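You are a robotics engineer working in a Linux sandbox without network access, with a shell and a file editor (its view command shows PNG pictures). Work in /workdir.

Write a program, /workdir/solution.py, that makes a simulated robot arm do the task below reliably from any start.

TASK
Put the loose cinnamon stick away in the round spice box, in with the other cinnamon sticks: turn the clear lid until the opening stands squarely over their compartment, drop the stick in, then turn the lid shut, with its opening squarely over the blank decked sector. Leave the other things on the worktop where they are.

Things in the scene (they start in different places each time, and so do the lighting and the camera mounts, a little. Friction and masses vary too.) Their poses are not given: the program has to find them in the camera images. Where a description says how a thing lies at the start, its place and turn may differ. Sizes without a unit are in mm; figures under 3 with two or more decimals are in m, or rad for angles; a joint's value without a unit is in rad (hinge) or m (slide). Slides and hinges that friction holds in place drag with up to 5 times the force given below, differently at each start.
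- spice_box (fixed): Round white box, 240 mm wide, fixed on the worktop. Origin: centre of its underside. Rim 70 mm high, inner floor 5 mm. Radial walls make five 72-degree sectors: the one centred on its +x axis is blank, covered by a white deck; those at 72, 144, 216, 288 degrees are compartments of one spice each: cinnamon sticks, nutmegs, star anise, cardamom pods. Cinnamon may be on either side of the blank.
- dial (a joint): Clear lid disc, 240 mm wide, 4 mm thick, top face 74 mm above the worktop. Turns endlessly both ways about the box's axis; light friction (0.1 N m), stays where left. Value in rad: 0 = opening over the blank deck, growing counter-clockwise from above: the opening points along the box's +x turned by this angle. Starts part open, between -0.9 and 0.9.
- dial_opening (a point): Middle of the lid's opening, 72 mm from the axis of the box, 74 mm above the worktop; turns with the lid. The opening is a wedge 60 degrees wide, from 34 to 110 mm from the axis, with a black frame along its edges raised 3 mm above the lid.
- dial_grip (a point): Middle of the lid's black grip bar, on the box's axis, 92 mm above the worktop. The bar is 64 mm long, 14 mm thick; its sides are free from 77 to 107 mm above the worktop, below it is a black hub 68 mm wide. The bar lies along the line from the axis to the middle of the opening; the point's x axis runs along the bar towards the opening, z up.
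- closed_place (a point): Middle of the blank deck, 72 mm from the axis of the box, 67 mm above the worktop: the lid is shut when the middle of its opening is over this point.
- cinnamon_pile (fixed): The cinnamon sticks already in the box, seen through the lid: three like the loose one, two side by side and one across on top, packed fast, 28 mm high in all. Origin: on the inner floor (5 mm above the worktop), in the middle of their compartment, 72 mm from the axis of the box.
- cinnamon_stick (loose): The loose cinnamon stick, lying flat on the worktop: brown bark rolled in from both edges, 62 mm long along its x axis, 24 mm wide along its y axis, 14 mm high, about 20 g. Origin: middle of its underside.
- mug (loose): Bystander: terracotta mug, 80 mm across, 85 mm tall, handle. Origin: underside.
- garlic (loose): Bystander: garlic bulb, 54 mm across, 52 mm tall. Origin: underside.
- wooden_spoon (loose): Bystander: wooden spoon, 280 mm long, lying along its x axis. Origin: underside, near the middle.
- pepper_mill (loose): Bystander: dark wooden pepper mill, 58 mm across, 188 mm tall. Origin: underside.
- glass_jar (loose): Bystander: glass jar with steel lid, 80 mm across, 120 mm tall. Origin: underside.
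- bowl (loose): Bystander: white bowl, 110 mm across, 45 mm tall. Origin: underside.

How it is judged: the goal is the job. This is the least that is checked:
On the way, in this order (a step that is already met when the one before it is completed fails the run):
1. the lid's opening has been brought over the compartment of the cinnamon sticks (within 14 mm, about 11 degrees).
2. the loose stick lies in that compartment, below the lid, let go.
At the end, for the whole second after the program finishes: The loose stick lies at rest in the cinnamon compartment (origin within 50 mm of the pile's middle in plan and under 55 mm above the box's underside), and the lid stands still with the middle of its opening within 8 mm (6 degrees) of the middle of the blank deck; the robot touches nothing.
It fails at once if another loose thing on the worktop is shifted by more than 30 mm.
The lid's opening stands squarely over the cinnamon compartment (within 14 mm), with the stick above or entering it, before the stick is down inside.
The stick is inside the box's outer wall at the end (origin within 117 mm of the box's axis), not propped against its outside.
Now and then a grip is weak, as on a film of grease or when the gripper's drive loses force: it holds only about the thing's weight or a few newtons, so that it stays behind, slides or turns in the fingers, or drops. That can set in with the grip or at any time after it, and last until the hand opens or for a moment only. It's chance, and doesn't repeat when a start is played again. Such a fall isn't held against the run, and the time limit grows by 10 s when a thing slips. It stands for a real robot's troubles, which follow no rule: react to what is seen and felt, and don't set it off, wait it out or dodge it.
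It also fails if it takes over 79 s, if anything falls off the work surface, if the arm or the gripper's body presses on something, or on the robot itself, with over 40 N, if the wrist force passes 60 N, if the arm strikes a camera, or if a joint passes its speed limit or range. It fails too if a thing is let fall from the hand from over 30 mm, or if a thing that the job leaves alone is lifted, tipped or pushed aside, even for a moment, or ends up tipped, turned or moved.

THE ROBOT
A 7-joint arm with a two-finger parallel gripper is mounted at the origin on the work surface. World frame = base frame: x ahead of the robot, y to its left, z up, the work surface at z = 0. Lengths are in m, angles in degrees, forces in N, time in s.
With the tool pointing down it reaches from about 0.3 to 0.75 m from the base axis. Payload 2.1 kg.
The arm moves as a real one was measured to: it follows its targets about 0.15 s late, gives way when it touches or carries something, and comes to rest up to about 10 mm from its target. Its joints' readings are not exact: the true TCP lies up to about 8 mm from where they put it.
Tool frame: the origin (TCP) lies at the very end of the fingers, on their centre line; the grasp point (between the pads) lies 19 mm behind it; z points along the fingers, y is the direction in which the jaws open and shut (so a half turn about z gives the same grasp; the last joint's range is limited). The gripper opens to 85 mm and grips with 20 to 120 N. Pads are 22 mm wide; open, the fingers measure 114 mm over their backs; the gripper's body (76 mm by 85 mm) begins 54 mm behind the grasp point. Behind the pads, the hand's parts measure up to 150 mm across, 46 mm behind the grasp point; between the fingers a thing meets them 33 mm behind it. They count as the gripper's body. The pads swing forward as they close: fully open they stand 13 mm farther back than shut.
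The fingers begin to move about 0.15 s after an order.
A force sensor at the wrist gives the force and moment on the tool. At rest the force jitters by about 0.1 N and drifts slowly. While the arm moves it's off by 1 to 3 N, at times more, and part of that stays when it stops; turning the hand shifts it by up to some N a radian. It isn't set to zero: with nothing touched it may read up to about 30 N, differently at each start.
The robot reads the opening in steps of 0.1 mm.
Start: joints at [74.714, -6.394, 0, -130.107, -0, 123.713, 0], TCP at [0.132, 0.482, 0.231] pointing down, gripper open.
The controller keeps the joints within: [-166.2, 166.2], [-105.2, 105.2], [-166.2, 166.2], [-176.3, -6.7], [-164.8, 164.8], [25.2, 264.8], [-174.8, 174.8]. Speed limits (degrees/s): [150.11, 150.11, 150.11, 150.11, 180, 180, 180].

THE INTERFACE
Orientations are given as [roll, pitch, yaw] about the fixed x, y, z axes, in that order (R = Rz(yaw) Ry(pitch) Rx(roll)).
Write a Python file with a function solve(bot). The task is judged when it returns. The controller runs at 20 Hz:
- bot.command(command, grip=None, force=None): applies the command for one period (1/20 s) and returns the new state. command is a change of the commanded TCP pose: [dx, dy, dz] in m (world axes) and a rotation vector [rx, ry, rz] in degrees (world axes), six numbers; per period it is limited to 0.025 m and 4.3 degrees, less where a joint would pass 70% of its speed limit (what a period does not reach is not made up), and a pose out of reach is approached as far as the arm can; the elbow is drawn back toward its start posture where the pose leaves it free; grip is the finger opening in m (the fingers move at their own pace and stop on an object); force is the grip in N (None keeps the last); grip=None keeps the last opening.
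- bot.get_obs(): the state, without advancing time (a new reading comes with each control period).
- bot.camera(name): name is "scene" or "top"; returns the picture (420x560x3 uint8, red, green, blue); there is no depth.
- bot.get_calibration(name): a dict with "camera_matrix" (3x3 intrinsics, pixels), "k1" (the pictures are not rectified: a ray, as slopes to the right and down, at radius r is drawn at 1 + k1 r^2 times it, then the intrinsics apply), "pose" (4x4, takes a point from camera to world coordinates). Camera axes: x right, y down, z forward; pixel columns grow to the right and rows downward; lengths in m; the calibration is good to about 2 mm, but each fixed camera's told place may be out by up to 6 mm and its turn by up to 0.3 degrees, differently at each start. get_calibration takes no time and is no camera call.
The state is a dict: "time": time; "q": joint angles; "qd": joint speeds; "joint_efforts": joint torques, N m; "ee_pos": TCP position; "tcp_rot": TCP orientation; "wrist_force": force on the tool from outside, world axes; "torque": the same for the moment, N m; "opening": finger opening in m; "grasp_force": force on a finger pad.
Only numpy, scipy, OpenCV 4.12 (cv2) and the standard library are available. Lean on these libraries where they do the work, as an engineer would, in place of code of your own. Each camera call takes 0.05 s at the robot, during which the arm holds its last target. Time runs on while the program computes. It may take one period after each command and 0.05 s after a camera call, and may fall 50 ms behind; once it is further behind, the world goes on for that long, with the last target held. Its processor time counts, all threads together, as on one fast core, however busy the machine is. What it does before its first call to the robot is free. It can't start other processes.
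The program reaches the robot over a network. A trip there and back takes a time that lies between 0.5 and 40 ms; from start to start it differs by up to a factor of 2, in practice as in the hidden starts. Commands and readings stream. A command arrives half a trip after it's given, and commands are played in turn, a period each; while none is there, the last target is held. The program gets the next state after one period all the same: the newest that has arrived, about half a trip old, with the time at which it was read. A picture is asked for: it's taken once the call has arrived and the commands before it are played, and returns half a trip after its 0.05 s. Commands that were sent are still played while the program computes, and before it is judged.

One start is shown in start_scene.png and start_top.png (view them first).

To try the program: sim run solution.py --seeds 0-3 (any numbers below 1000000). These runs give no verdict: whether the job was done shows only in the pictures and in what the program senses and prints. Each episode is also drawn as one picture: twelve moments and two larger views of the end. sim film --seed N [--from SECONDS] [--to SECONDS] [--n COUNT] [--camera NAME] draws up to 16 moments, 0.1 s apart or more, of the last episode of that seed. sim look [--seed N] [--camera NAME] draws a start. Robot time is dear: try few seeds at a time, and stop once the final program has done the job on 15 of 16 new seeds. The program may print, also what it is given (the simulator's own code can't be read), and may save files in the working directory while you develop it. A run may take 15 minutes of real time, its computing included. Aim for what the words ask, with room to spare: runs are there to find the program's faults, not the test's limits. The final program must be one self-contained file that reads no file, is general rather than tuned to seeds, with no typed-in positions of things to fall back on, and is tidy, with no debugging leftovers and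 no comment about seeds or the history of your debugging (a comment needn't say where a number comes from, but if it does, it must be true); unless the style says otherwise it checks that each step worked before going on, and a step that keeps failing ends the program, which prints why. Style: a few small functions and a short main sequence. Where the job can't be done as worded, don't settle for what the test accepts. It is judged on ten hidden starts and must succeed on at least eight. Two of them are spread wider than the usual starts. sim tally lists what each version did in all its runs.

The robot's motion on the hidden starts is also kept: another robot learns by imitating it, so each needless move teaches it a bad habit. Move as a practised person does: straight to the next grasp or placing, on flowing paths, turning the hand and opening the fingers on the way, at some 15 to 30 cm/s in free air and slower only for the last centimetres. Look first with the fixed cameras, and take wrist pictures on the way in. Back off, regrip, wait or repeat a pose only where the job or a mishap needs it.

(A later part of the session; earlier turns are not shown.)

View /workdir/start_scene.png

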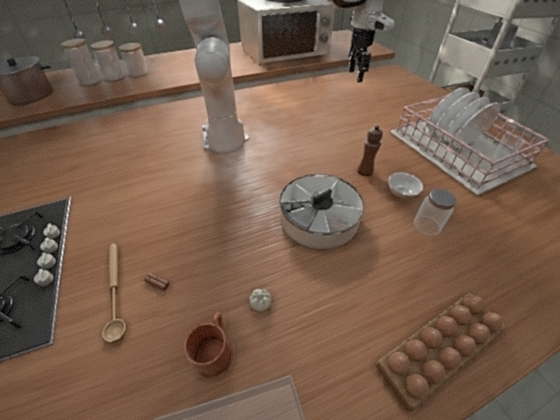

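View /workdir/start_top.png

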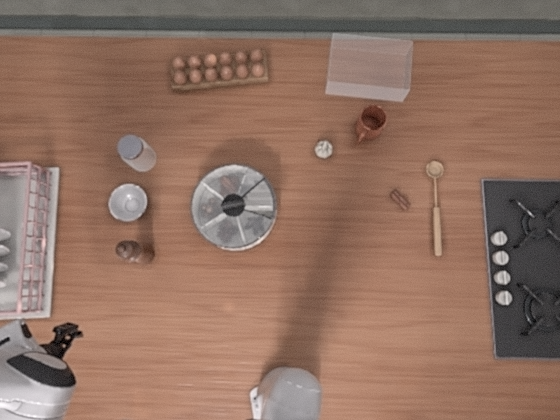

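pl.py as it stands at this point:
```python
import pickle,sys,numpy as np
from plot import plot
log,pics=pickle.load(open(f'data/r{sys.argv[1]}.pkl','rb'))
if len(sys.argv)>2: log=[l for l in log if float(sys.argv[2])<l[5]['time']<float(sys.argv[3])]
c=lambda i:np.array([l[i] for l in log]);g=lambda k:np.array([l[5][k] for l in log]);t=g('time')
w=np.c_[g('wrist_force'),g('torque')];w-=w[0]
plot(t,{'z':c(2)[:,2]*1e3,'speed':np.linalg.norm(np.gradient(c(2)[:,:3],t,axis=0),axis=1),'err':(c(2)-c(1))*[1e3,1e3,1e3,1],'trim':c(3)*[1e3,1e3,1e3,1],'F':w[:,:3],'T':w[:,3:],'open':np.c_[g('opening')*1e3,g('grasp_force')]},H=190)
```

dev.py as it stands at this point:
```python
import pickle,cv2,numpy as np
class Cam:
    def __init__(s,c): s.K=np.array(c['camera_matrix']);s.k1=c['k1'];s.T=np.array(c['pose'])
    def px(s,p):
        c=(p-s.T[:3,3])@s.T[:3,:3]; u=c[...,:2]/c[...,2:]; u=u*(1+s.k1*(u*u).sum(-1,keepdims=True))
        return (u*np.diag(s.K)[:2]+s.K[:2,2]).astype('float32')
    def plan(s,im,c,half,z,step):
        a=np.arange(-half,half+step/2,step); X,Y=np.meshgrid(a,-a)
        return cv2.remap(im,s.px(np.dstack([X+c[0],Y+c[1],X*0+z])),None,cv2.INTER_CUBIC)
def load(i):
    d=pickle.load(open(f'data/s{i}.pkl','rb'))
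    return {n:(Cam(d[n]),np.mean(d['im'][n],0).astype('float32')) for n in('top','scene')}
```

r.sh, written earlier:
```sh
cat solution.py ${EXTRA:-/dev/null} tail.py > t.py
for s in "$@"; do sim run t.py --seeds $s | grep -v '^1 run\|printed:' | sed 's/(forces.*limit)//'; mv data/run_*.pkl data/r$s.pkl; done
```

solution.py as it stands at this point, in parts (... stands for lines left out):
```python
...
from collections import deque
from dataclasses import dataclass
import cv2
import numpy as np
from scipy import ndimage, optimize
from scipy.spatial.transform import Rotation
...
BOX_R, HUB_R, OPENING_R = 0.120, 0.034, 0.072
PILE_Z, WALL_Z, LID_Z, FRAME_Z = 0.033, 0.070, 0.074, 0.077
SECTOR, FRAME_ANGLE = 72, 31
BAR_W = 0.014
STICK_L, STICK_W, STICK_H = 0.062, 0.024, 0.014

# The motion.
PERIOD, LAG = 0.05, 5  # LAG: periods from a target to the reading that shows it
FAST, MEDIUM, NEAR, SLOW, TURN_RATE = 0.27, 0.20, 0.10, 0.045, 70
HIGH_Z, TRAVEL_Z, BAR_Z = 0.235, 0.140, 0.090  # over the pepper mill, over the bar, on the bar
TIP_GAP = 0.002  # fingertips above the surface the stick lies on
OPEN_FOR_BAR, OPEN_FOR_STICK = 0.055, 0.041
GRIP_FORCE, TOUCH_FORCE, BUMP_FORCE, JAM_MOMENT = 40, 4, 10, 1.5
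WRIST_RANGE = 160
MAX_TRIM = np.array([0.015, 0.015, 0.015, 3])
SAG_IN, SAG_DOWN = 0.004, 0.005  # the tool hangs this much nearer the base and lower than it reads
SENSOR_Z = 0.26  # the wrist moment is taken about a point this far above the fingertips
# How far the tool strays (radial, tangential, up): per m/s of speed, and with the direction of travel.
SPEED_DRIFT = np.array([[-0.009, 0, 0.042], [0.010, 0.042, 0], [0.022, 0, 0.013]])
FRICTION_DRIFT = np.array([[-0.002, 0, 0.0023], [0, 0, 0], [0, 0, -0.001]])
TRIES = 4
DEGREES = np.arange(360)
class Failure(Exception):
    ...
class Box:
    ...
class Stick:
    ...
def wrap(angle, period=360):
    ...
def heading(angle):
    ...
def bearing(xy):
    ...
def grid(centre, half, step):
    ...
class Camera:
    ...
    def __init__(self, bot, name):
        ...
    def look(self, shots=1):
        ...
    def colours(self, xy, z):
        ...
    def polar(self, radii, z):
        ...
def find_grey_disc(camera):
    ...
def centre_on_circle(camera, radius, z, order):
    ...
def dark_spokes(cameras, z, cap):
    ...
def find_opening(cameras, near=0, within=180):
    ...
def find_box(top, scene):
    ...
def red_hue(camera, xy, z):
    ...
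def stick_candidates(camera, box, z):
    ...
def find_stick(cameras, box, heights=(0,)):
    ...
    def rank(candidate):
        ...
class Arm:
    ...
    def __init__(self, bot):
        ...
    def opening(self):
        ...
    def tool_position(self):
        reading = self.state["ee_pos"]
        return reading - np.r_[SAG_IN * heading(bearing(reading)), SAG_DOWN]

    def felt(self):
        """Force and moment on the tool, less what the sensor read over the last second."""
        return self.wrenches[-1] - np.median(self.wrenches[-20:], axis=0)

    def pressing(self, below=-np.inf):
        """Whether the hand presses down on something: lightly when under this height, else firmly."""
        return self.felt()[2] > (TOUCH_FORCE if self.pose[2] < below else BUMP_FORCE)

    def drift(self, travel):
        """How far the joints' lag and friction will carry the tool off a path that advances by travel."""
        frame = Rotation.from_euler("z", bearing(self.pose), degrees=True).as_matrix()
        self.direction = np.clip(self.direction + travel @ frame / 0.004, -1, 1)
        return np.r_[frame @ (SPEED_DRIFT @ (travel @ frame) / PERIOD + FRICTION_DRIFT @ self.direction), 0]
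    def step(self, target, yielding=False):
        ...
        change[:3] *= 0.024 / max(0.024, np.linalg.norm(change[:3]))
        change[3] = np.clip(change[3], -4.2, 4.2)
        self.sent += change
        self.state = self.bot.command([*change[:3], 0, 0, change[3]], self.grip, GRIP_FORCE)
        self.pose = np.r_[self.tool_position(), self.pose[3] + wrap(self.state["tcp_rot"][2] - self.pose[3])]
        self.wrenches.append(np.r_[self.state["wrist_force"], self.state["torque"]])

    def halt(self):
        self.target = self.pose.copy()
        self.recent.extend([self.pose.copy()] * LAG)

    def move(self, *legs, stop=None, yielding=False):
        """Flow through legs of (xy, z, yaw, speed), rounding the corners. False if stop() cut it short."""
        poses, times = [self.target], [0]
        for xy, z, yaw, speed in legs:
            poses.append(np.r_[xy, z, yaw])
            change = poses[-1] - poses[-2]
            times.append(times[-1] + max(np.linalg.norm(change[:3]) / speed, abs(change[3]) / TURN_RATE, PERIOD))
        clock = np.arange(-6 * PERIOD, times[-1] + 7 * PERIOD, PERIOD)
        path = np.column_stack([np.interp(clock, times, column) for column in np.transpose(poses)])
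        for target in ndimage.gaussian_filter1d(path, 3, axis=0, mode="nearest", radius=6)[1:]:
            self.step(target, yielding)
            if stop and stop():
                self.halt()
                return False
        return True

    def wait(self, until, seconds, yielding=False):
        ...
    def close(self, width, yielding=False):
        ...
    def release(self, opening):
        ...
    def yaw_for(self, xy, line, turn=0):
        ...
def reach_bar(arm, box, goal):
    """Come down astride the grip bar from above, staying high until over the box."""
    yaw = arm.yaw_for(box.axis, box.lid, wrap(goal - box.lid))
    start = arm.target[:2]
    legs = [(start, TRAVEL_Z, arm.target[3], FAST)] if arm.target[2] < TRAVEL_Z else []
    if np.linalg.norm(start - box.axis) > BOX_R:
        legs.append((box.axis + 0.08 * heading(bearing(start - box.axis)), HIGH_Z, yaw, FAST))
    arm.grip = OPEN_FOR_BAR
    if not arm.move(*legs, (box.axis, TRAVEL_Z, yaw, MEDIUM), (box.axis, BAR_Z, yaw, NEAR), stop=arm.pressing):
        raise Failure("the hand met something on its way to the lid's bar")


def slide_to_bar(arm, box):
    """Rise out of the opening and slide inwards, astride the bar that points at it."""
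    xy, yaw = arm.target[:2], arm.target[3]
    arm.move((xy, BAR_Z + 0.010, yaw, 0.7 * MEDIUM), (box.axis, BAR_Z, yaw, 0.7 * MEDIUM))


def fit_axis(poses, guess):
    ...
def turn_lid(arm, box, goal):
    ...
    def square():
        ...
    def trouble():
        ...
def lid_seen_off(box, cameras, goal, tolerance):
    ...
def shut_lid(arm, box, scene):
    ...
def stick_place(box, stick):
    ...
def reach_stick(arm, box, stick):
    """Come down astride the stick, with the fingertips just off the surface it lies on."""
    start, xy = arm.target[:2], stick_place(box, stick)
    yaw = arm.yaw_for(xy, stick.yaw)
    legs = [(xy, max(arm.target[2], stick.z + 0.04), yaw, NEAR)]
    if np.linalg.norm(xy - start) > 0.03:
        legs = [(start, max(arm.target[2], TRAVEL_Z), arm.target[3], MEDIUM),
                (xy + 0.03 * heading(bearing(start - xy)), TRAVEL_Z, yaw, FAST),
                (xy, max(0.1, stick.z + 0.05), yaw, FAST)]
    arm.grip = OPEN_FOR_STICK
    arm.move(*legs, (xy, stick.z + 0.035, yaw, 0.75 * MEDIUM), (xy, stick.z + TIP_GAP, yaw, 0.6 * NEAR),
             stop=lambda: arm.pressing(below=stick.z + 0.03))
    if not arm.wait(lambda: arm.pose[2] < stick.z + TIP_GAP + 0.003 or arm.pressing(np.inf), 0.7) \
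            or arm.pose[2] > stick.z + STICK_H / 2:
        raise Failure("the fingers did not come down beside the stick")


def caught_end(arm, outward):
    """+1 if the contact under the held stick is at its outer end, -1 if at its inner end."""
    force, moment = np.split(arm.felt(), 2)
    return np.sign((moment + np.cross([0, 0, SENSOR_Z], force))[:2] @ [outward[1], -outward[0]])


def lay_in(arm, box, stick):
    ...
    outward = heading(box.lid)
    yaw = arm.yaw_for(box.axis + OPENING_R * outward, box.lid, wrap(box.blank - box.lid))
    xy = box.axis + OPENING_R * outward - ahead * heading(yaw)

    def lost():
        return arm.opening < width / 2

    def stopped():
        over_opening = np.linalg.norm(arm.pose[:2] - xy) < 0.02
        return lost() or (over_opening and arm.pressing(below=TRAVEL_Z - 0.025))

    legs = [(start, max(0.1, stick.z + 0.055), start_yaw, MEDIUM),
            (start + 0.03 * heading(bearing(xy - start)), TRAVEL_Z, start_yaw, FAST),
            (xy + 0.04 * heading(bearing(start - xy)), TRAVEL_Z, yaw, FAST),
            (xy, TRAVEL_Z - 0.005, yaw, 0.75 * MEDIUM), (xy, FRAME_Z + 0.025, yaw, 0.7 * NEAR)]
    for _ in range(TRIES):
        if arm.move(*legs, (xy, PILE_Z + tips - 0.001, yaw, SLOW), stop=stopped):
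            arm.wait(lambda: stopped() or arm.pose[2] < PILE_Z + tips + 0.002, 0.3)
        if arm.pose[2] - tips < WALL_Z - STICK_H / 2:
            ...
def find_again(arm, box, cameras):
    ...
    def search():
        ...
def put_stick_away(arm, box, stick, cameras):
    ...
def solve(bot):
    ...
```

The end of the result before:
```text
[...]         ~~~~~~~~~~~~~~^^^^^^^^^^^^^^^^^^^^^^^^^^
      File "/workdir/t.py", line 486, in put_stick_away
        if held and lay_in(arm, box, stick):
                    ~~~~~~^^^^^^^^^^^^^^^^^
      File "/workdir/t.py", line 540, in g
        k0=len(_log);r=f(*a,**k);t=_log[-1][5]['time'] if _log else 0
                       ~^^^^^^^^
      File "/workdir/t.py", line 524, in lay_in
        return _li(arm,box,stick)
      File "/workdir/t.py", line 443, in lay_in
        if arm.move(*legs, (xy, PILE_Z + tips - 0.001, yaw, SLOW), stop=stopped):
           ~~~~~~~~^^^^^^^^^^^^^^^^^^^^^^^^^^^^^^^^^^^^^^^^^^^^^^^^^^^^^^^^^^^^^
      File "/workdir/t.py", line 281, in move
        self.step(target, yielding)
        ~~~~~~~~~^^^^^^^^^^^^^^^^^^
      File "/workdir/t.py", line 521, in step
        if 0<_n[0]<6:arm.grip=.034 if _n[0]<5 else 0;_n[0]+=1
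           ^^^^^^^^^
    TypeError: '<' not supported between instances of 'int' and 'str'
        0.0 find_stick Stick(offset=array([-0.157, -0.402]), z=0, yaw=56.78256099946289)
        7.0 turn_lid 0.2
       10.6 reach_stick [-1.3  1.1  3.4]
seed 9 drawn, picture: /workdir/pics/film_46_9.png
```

```bash
cd /workdir; cat > drop.sh <<'F'
cat > inj.py <<E

_li=lay_in;_cnt=[0]
def lay_in(arm,box,stick):
    st=arm.step
    def step(t,y=False):
        r=np.linalg.norm(arm.pose[:2]-box.axis);z=arm.pose[2]
        if _cnt[0]==0 and ($1):_cnt[0]=1;print('DROP',arm.pose,r)
        if 0<_cnt[0]<6:arm.grip=.034 if _cnt[0]<5 else 0;_cnt[0]+=1
        st(t,y)
    arm.step=step
    return _li(arm,box,stick)
E
echo "== $1"; EXTRA=inj.py bash r.sh $2 | grep -v 'find_op\|find_box\|fit_axis'
F
bash drop.sh "z>.006" 3 | tee /tmp/o; grep -q Traceback /tmp/o || { bash drop.sh "r<.36 and z>.1" 6; bash drop.sh "r<.19" 1; bash drop.sh "r<.09 and z<.115" 9; }
```

```text
== z>.006
seed 3: ran (27.16 s, 0.33 s of it while the program computed)
  peaks : {'wrist_N': 10.83, 'joint_speed': 0.4}
        0.0 find_stick Stick(offset=array([-0.065, -0.512]), z=0, yaw=89.4685520601324)
        6.0 turn_lid -0.4
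        9.8 reach_stick [-0.2  2.2  4.4]
    DROP [ 0.503 -0.354  0.007 89.715] 0.5166028910842636
       11.5 lay_in [False, 'z', 117.2]
    The stick is not in the fingers; looking for it.
       12.1 find_stick Stick(offset=array([-0.06 , -0.512]), z=0, yaw=98.00445833919892)
       14.5 reach_stick [-1.6  0.9  4.9]
       20.7 lay_in [True, 'z', 37.0, array([-3. , -1.2]), array([-1.2,  0.9]), array([-0.9, -0.1]), ('F', array([0.9, 1.6, 2.4]))]
       24.6 turn_lid 0.3
    The stick is in the box and the lid is shut.
seed 3 drawn, picture: /workdir/pics/film_47_3.png
== r<.36 and z>.1
seed 6: ran (27.16 s, 0.16 s of it while the program computed)
  peaks : {'wrist_N': 10.01, 'joint_speed': 0.49}
        0.0 find_stick Stick(offset=array([ 0.004, -0.45 ]), z=0, yaw=109.32940899790579)
        6.0 turn_lid 0.6
        9.7 reach_stick [-1.8  2.6  3.8]
    DROP [  0.537  -0.259   0.141 101.43 ] 0.3539885650711701
       12.2 lay_in [False, 'z', 139.1]
    The stick is not in the fingers; looking for it.
       12.9 find_stick Stick(offset=array([-0.051, -0.255]), z=0, yaw=104.70789178543255)
       15.6 reach_stick [-2.7 -1.1  3.6]
       20.5 lay_in [True, 'z', 35.9, array([-1.1,  0.6]), array([-0.9,  1.2]), array([-0.1,  0.2]), ('F', array([2.5, 0.8, 8.3]))]
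       24.6 turn_lid -0.4
    The stick is in the box and the lid is shut.
seed 6 drawn, picture: /workdir/pics/film_48_6.png
== r<.19
seed 1: ran (26.43 s, 0.2 s of it while the program computed)
  peaks : {'wrist_N': 10.61, 'joint_speed': 0.48}
        0.0 find_stick Stick(offset=array([ 0.088, -0.195]), z=0, yaw=84.34722759029687)
        6.7 turn_lid -0.1
        9.4 reach_stick [-3.2  0.6  4.9]
    DROP [ 0.567 -0.081  0.125 81.8  ] 0.18800036434229178
       11.6 lay_in [False, 'z', 135.4]
    The stick is not in the fingers; looking for it.
       12.3 find_stick Stick(offset=array([ 0.063, -0.234]), z=0, yaw=97.50870241882738)
       15.1 reach_stick [-2.7  0.   4.5]
       19.9 lay_in [True, 'z', 39.9, array([1.6, 0.8]), array([-1.1, -0.8]), array([-0.3, -0.2]), ('F', array([1.6, 1.4, 8.1]))]
       23.8 turn_lid 0.5
    The stick is in the box and the lid is shut.
seed 1 drawn, picture: /workdir/pics/film_49_1.png
== r<.09 and z<.115
seed 9: ran (18.02 s, 0.08 s of it while the program computed)
  peaks : {'wrist_N': 32.27, 'joint_speed': 0.41}
        0.0 find_stick Stick(offset=array([-0.157, -0.402]), z=0, yaw=56.78256099946289)
        7.1 turn_lid 0.2
       10.7 reach_stick [-1.4  1.2  3.4]
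       12.2 lay_in [True, 'z', 73.0]
    DROP [ 0.567  0.049  0.092 56.649] 0.08899344566073532
    Stopped: the fingers missed the lid's bar.
seed 9 drawn, picture: /workdir/pics/film_50_9.png
```

```bash
cd /workdir; python3 pl.py 9 10 13; python3 - <<'E'
s=open('solution.py').read()
def rep(a,b):
    global s
    assert a in s,a
    s=s.replace(a,b)
rep('''    def pressing(self, below=-np.inf):
        """Whether the hand presses down on something: lightly when under this height, else firmly."""
        return self.felt()[2] > (TOUCH_FORCE if self.pose[2] < below else BUMP_FORCE)
''','''    def bumped(self):
        return np.linalg.norm(self.felt()[:3]) > BUMP_FORCE

    def touched_down(self, below):
        """Whether the hand bumps into anything or, under this height, presses down even lightly."""
        return self.bumped() or (self.pose[2] < below and self.felt()[2] > TOUCH_FORCE)
''')
rep("40, 4, 10, 1.5","40, 4, 16, 1.5")
rep("stop=arm.pressing)","stop=arm.bumped)")
rep('''    arm.move((xy, BAR_Z + 0.010, yaw, 0.7 * MEDIUM), (box.axis, BAR_Z, yaw, 0.7 * MEDIUM))
''','''    arm.wait(lambda: not arm.bumped(), 0.5, yielding=True)
    if not arm.move((xy, BAR_Z + 0.010, yaw, 0.7 * MEDIUM), (box.axis, BAR_Z, yaw, 0.7 * MEDIUM),
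                    stop=lambda: arm.pose[2] > WALL_Z and arm.bumped()):
        raise Failure("the hand met something between the opening and the lid's bar")
''')
rep("    arm.wait(lambda: not arm.bumped(), 0.5, yielding=True)\n","")
a=s.index("    arm.move(*legs, (xy, stick.z + 0.035");b=s.index("def caught_end")
s=s[:a]+'''    if arm.move(*legs, (xy, stick.z + 0.035, yaw, 0.75 * MEDIUM), (xy, stick.z + TIP_GAP, yaw, 0.6 * NEAR),
                stop=lambda: arm.touched_down(below=stick.z + 0.03)):
        arm.wait(lambda: arm.pose[2] < stick.z + TIP_GAP + 0.003, 0.5)
    if arm.pose[2] > stick.z + STICK_H / 2:
        raise Failure("the fingers did not come down beside the stick")


'''+s[b:]
rep('''    def stopped():
        over_opening = np.linalg.norm(arm.pose[:2] - xy) < 0.02
        return lost() or (over_opening and arm.pressing(below=TRAVEL_Z - 0.025))
''','''    def over_opening():
        return np.linalg.norm(arm.pose[:2] - xy) < 0.02

    def stopped():
        return lost() or (over_opening() and arm.touched_down(below=TRAVEL_Z - 0.018))
''')
rep("        if arm.pose[2] - tips < WALL_Z - STICK_H / 2:","        if over_opening() and arm.pose[2] - tips < WALL_Z - STICK_H / 2:")
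open('solution.py','w').write(s)
E
bash drop.sh "r<.09 and z<.115" 9; bash drop.sh "r<.2" 4;  bash drop.sh "r<.17" 14
```

View /tmp/p.png

```text
== r<.09 and z<.115
seed 9: ran (28.79 s, 0.43 s of it while the program computed)
  peaks : {'wrist_N': 11.21, 'joint_speed': 0.4}
        0.0 find_stick Stick(offset=array([-0.157, -0.402]), z=0, yaw=56.78256099946289)
        7.1 turn_lid 0.2
       10.7 reach_stick [-1.3  1.1  3.4]
    DROP [ 0.665  0.169  0.114 27.489] 0.07687237804333703
       15.1 lay_in [False, 'z', 89.2, array([ 1.2, -1.6]), ('F', array([0.9, 0.5, 0.8]))]
    The stick is not in the fingers; looking for it.
       15.8 find_stick 
       19.6 find_stick 
    It slipped over the opening and lies nowhere else, so it has gone in.
       26.2 turn_lid 0.0
    The stick is in the box and the lid is shut.
seed 9 drawn, picture: /workdir/pics/film_51_9.png
== r<.2
seed 4: ran (28.04 s, 0.16 s of it while the program computed)
  peaks : {'wrist_N': 11.55, 'joint_speed': 0.38}
        0.0 find_stick Stick(offset=array([-0.111, -0.438]), z=0, yaw=160.90034642185893)
        5.7 turn_lid -0.6
        9.5 reach_stick [-1.4  1.6  3.8]
    DROP [ 0.567  0.057  0.14  66.551] 0.1963299959870656
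       13.0 lay_in [False, 'z', 137.7]
    The stick is not in the fingers; looking for it.
       13.7 find_stick Stick(offset=array([-0.053, -0.204]), z=0, yaw=54.38616527417604)
       16.5 reach_stick [-2.4 -0.1  4.8]
       21.5 lay_in [True, 'z', 38.5, array([-0.6, -0.6]), array([ 1.3, -2.5]), array([ 1.2, -1.3]), ('F', array([1.3, 0.8, 2.6]))]
       25.4 turn_lid 0.5
    The stick is in the box and the lid is shut.
seed 4 drawn, picture: /workdir/pics/film_52_4.png
== r<.17
seed 14: ran (25.22 s, 0.3 s of it while the program computed)
  peaks : {'wrist_N': 10.92, 'joint_speed': 0.4}
        0.0 find_stick Stick(offset=array([-0.135, -0.296]), z=0, yaw=136.05037107677035)
        5.9 turn_lid -0.7
        9.1 reach_stick [-1.3  0.6  2.8]
    DROP [ 0.479  0.001  0.143 -2.223] 0.16554515086696486
       12.1 lay_in [False, 'z', 129.1, ('F', array([0.6, 0.9, 0.8]))]
    The stick is not in the fingers; looking for it.
       12.8 find_stick 
       16.1 find_stick 
    It slipped over the opening and lies nowhere else, so it has gone in.
       22.6 turn_lid 0.5
    The stick is in the box and the lid is shut.
seed 14 drawn, picture: /workdir/pics/film_53_14.png
```

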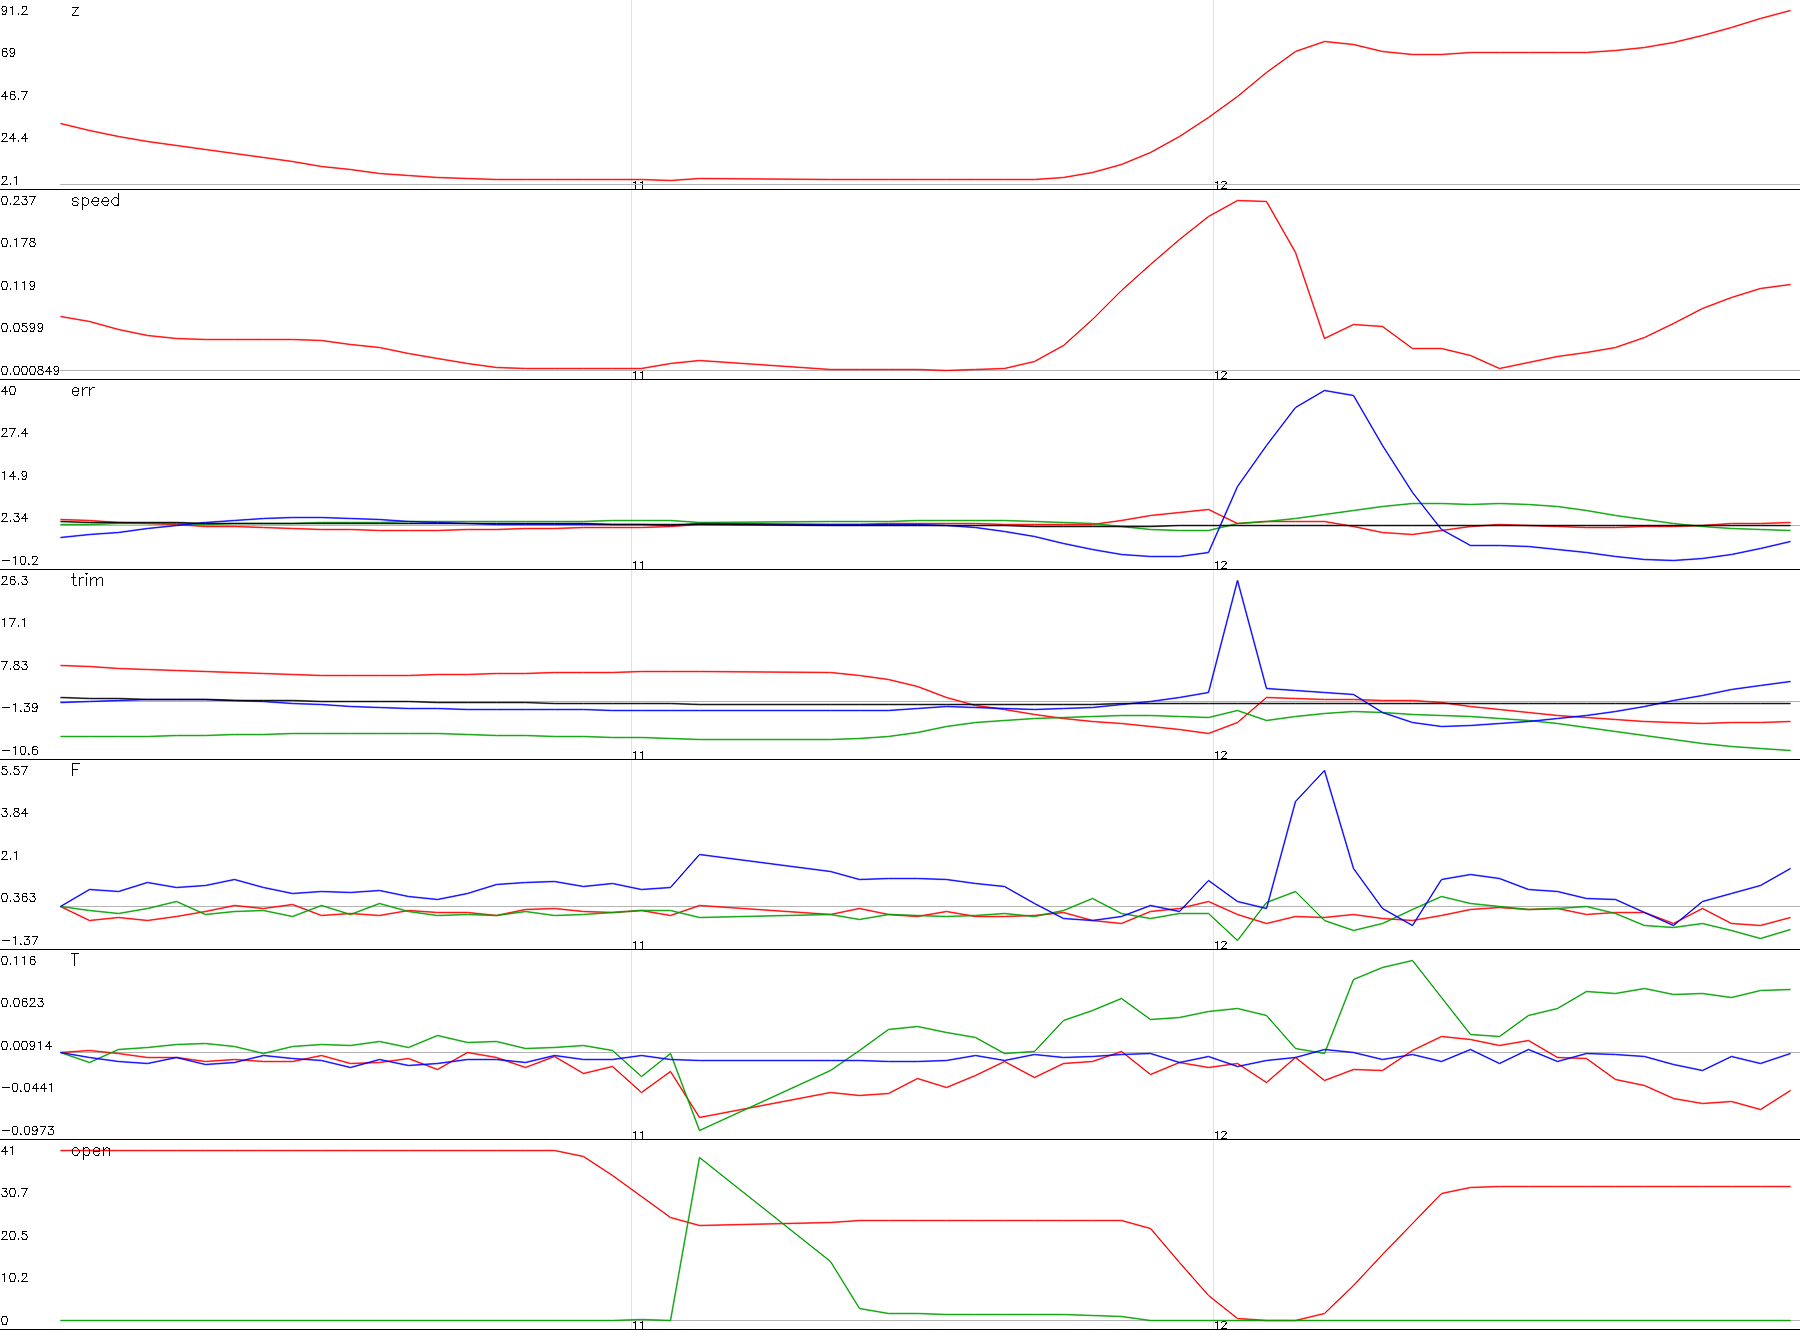

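```bash
cd /workdir; cat > shots.py <<'E'
import pickle,sys,numpy as np,cv2
from dev import Cam
rows=[]
for s in sys.argv[1:]:
    log,pics=pickle.load(open(f'data/r{s}.pkl','rb'));c=log[-1][0][:2]
    r=[Cam(dict(camera_matrix=K,k1=k,pose=T)).plan(im,c,.17,.06,.0012) for n,i,im,K,k,T in pics[-7:]]
    rows.append(np.hstack(r+[r[0]*0]*(7-len(r))))
cv2.imwrite('/tmp/a.png',np.vstack(rows)[...,::-1])
E
python3 shots.py 9 14
```

View /tmp/a.png

View /workdir/pics/film_53_14.png

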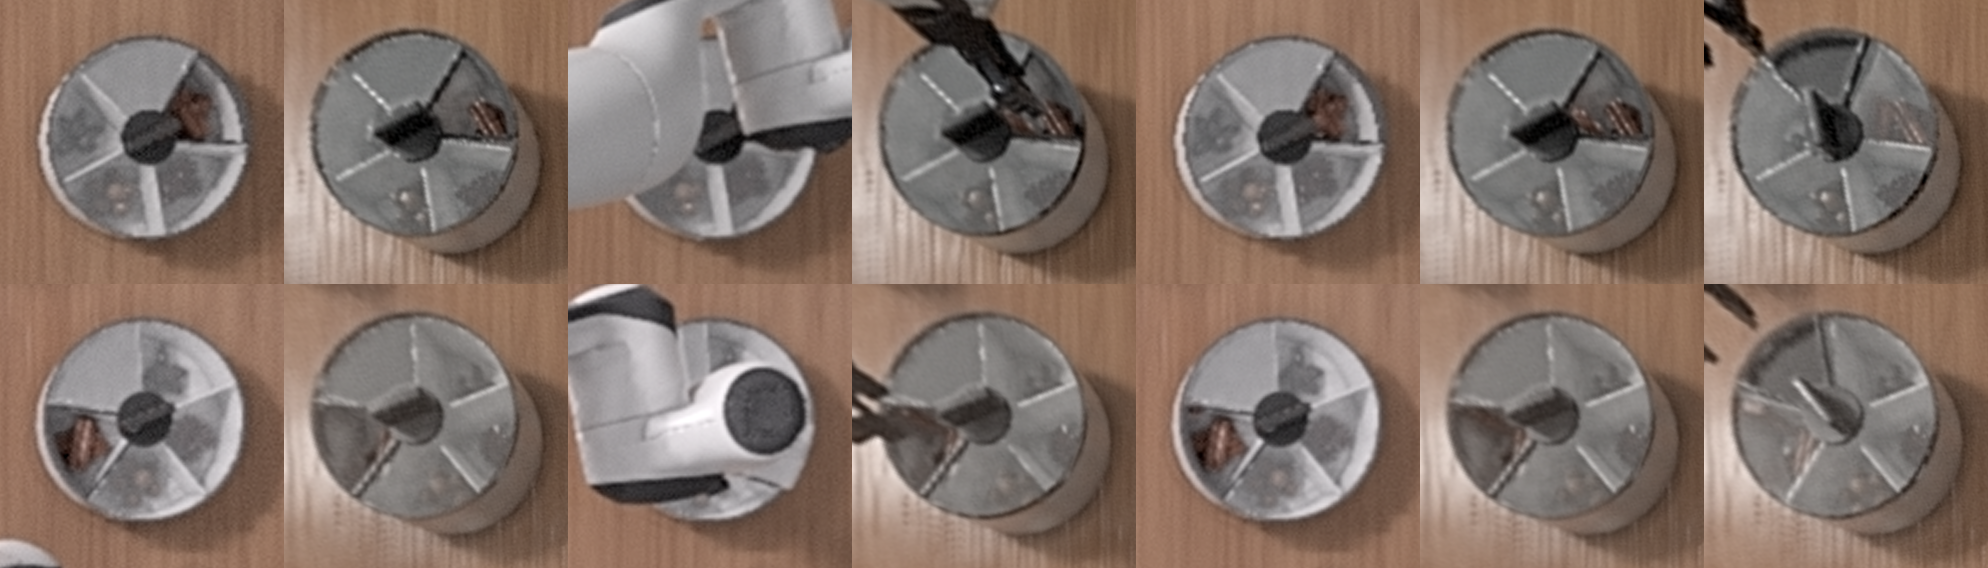

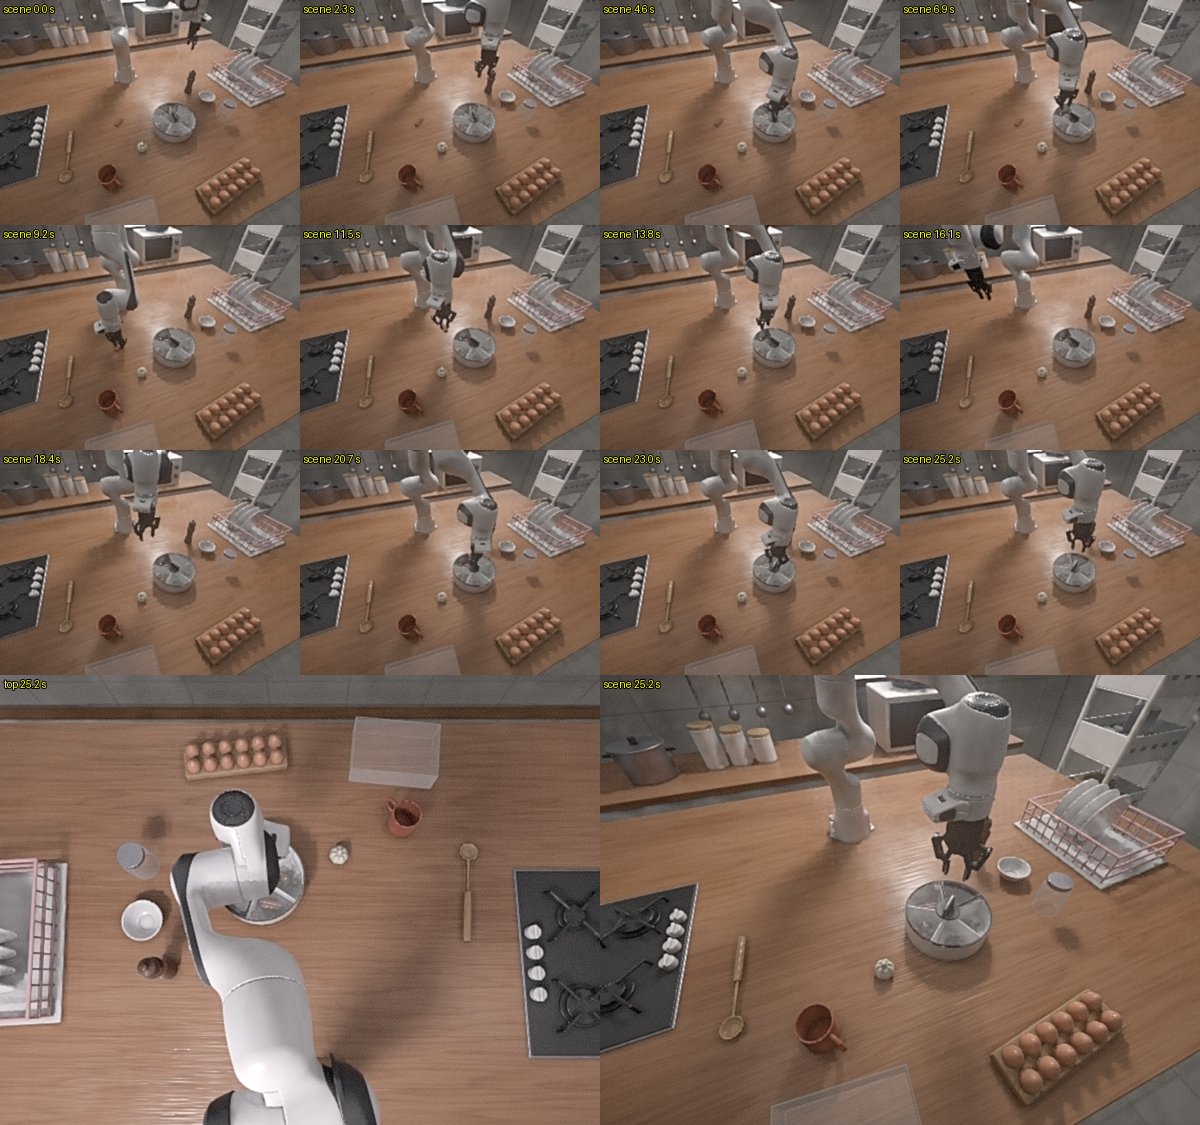

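```bash
cd /workdir; sim film --seed 14 --from 11.5 --to 12.6 --n 12; python3 -c "
import pickle,cv2,numpy as np
log,p=pickle.load(open('data/r14.pkl','rb'))
z=lambda im:cv2.resize(im[130:240,185:295],None,fx=7,fy=7,interpolation=cv2.INTER_CUBIC)
cv2.imwrite('/tmp/a.png',np.hstack([z(p[2][2]),z(p[6][2])])[...,::-1])"; ls -t pics | head -1
```

View /tmp/a.png

```text
picture: /workdir/pics/part_0_14.png
part_0_14.png
```

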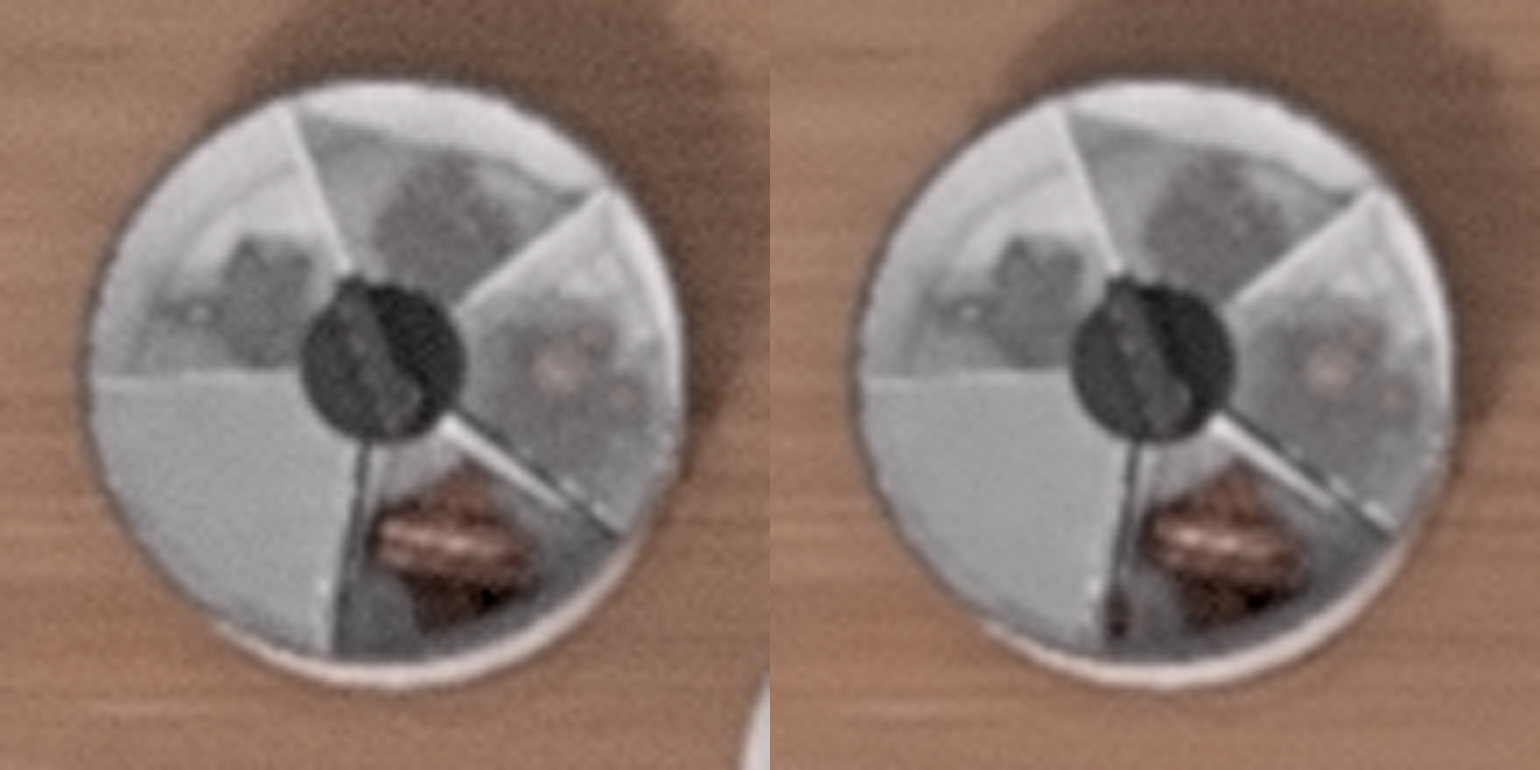

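```bash
cd /workdir; python3 - <<'E'
s=open('solution.py').read()
def rep(a,b):
    global s
    assert a in s,a
    s=s.replace(a,b)
rep('''            if stop and stop():
                self.halt()
''','''            if stop and stop():
                if self.touched_down(below=np.inf):
                    self.halt()
''')
rep("It slipped over the opening and lies nowhere else, so it has gone in.","It slipped over the opening and is seen nowhere else; taking it to have gone in.")
rep('''    def halt(self):
''','''    def halt(self):
        """Drop what is left of the motion and stay where the tool is."""
''')
open('solution.py','w').write(s)
E
bash drop.sh "r<.17" 0; bash drop.sh "r<.16" 17;  bash drop.sh "r<.15" 12; python3 shots.py 0 17 12
```

View /tmp/a.png

```text
== r<.17
seed 0: ran (32.24 s, 0.32 s of it while the program computed)
  peaks : {'wrist_N': 10.39, 'joint_speed': 0.48}
        0.0 find_stick Stick(offset=array([-0.096, -0.196]), z=0, yaw=49.49272051581687)
        6.4 turn_lid 0.1
        9.4 reach_stick [-1.3  1.4  3.6]
    DROP [ 0.519 -0.114  0.141 38.204] 0.1681299470264255
       11.9 lay_in [False, 'z', 141.0]
    The stick is not in the fingers; looking for it.
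       12.6 find_stick Stick(offset=array([-0.138, -0.176]), z=0, yaw=46.98155148583197)
       15.7 reach_stick [-1.8  0.3  3.4]
       17.1 lay_in [False, 'z', 33.4]
    The stick is not in the fingers; looking for it.
       17.8 find_stick Stick(offset=array([-0.143, -0.175]), z=0, yaw=-136.2674228779735)
       19.7 reach_stick [ 0.1 -0.5  3.8]
       25.6 lay_in [True, 'z', 36.9, array([0.3, 1.9]), array([0.4, 1.6]), array([0.5, 0.6]), ('F', array([1.1, 0.8, 5.7]))]
       29.6 turn_lid -0.2
    The stick is in the box and the lid is shut.
seed 0 drawn, picture: /workdir/pics/film_54_0.png
== r<.16
seed 17: ran (26.77 s, 0.16 s of it while the program computed)
  peaks : {'wrist_N': 7.2, 'joint_speed': 0.42}
        0.0 find_stick Stick(offset=array([-0.131, -0.295]), z=0, yaw=129.9163518168514)
        7.0 turn_lid -0.1
       10.1 reach_stick [-0.7  1.4  3.4]
    DROP [  0.476  -0.177   0.142 -17.943] 0.15231906733356243
       13.0 lay_in [False, 'z', 137.9]
    The stick is not in the fingers; looking for it.
       13.7 find_stick Stick(offset=array([ 0.009, -0.077]), z=0.074, yaw=-176.23633697406518)
       15.8 reach_stick [-3.   0.5 76.7]
       20.2 lay_in [True, 'z', 36.6, array([-0.1,  2.9]), array([-0.1,  0. ]), array([ 0.4, -0.5]), ('F', array([1.3, 1.3, 5.1]))]
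       24.2 turn_lid 0.6
    The stick is in the box and the lid is shut.
seed 17 drawn, picture: /workdir/pics/film_55_17.png
== r<.15
seed 12: ran (26.32 s, 0.24 s of it while the program computed)
  peaks : {'wrist_N': 9.65, 'joint_speed': 0.39}
        0.0 find_stick Stick(offset=array([-0.012, -0.308]), z=0, yaw=-161.43899540105926)
        7.1 turn_lid 0.5
       10.2 reach_stick [-2.2  1.   3.8]
    DROP [0.575 0.074 0.135 4.679] 0.1440346365905374
       13.1 lay_in [False, 'z', 140.0, ('F', array([0.2, 0. , 1. ]))]
    The stick is not in the fingers; looking for it.
       13.7 find_stick Stick(offset=array([-0.062, -0.054]), z=0.074, yaw=168.34183570196677)
       15.7 reach_stick [-1.4 -1.2 78.1]
       19.8 lay_in [True, 'z', 36.9, array([ 1.3, -0.4]), array([-0.7, -0.3]), array([-0.8, -0.2]), ('F', array([1.1, 1.5, 1.9]))]
       23.7 turn_lid -0.2
    The stick is in the box and the lid is shut.
seed 12 drawn, picture: /workdir/pics/film_56_12.png
```

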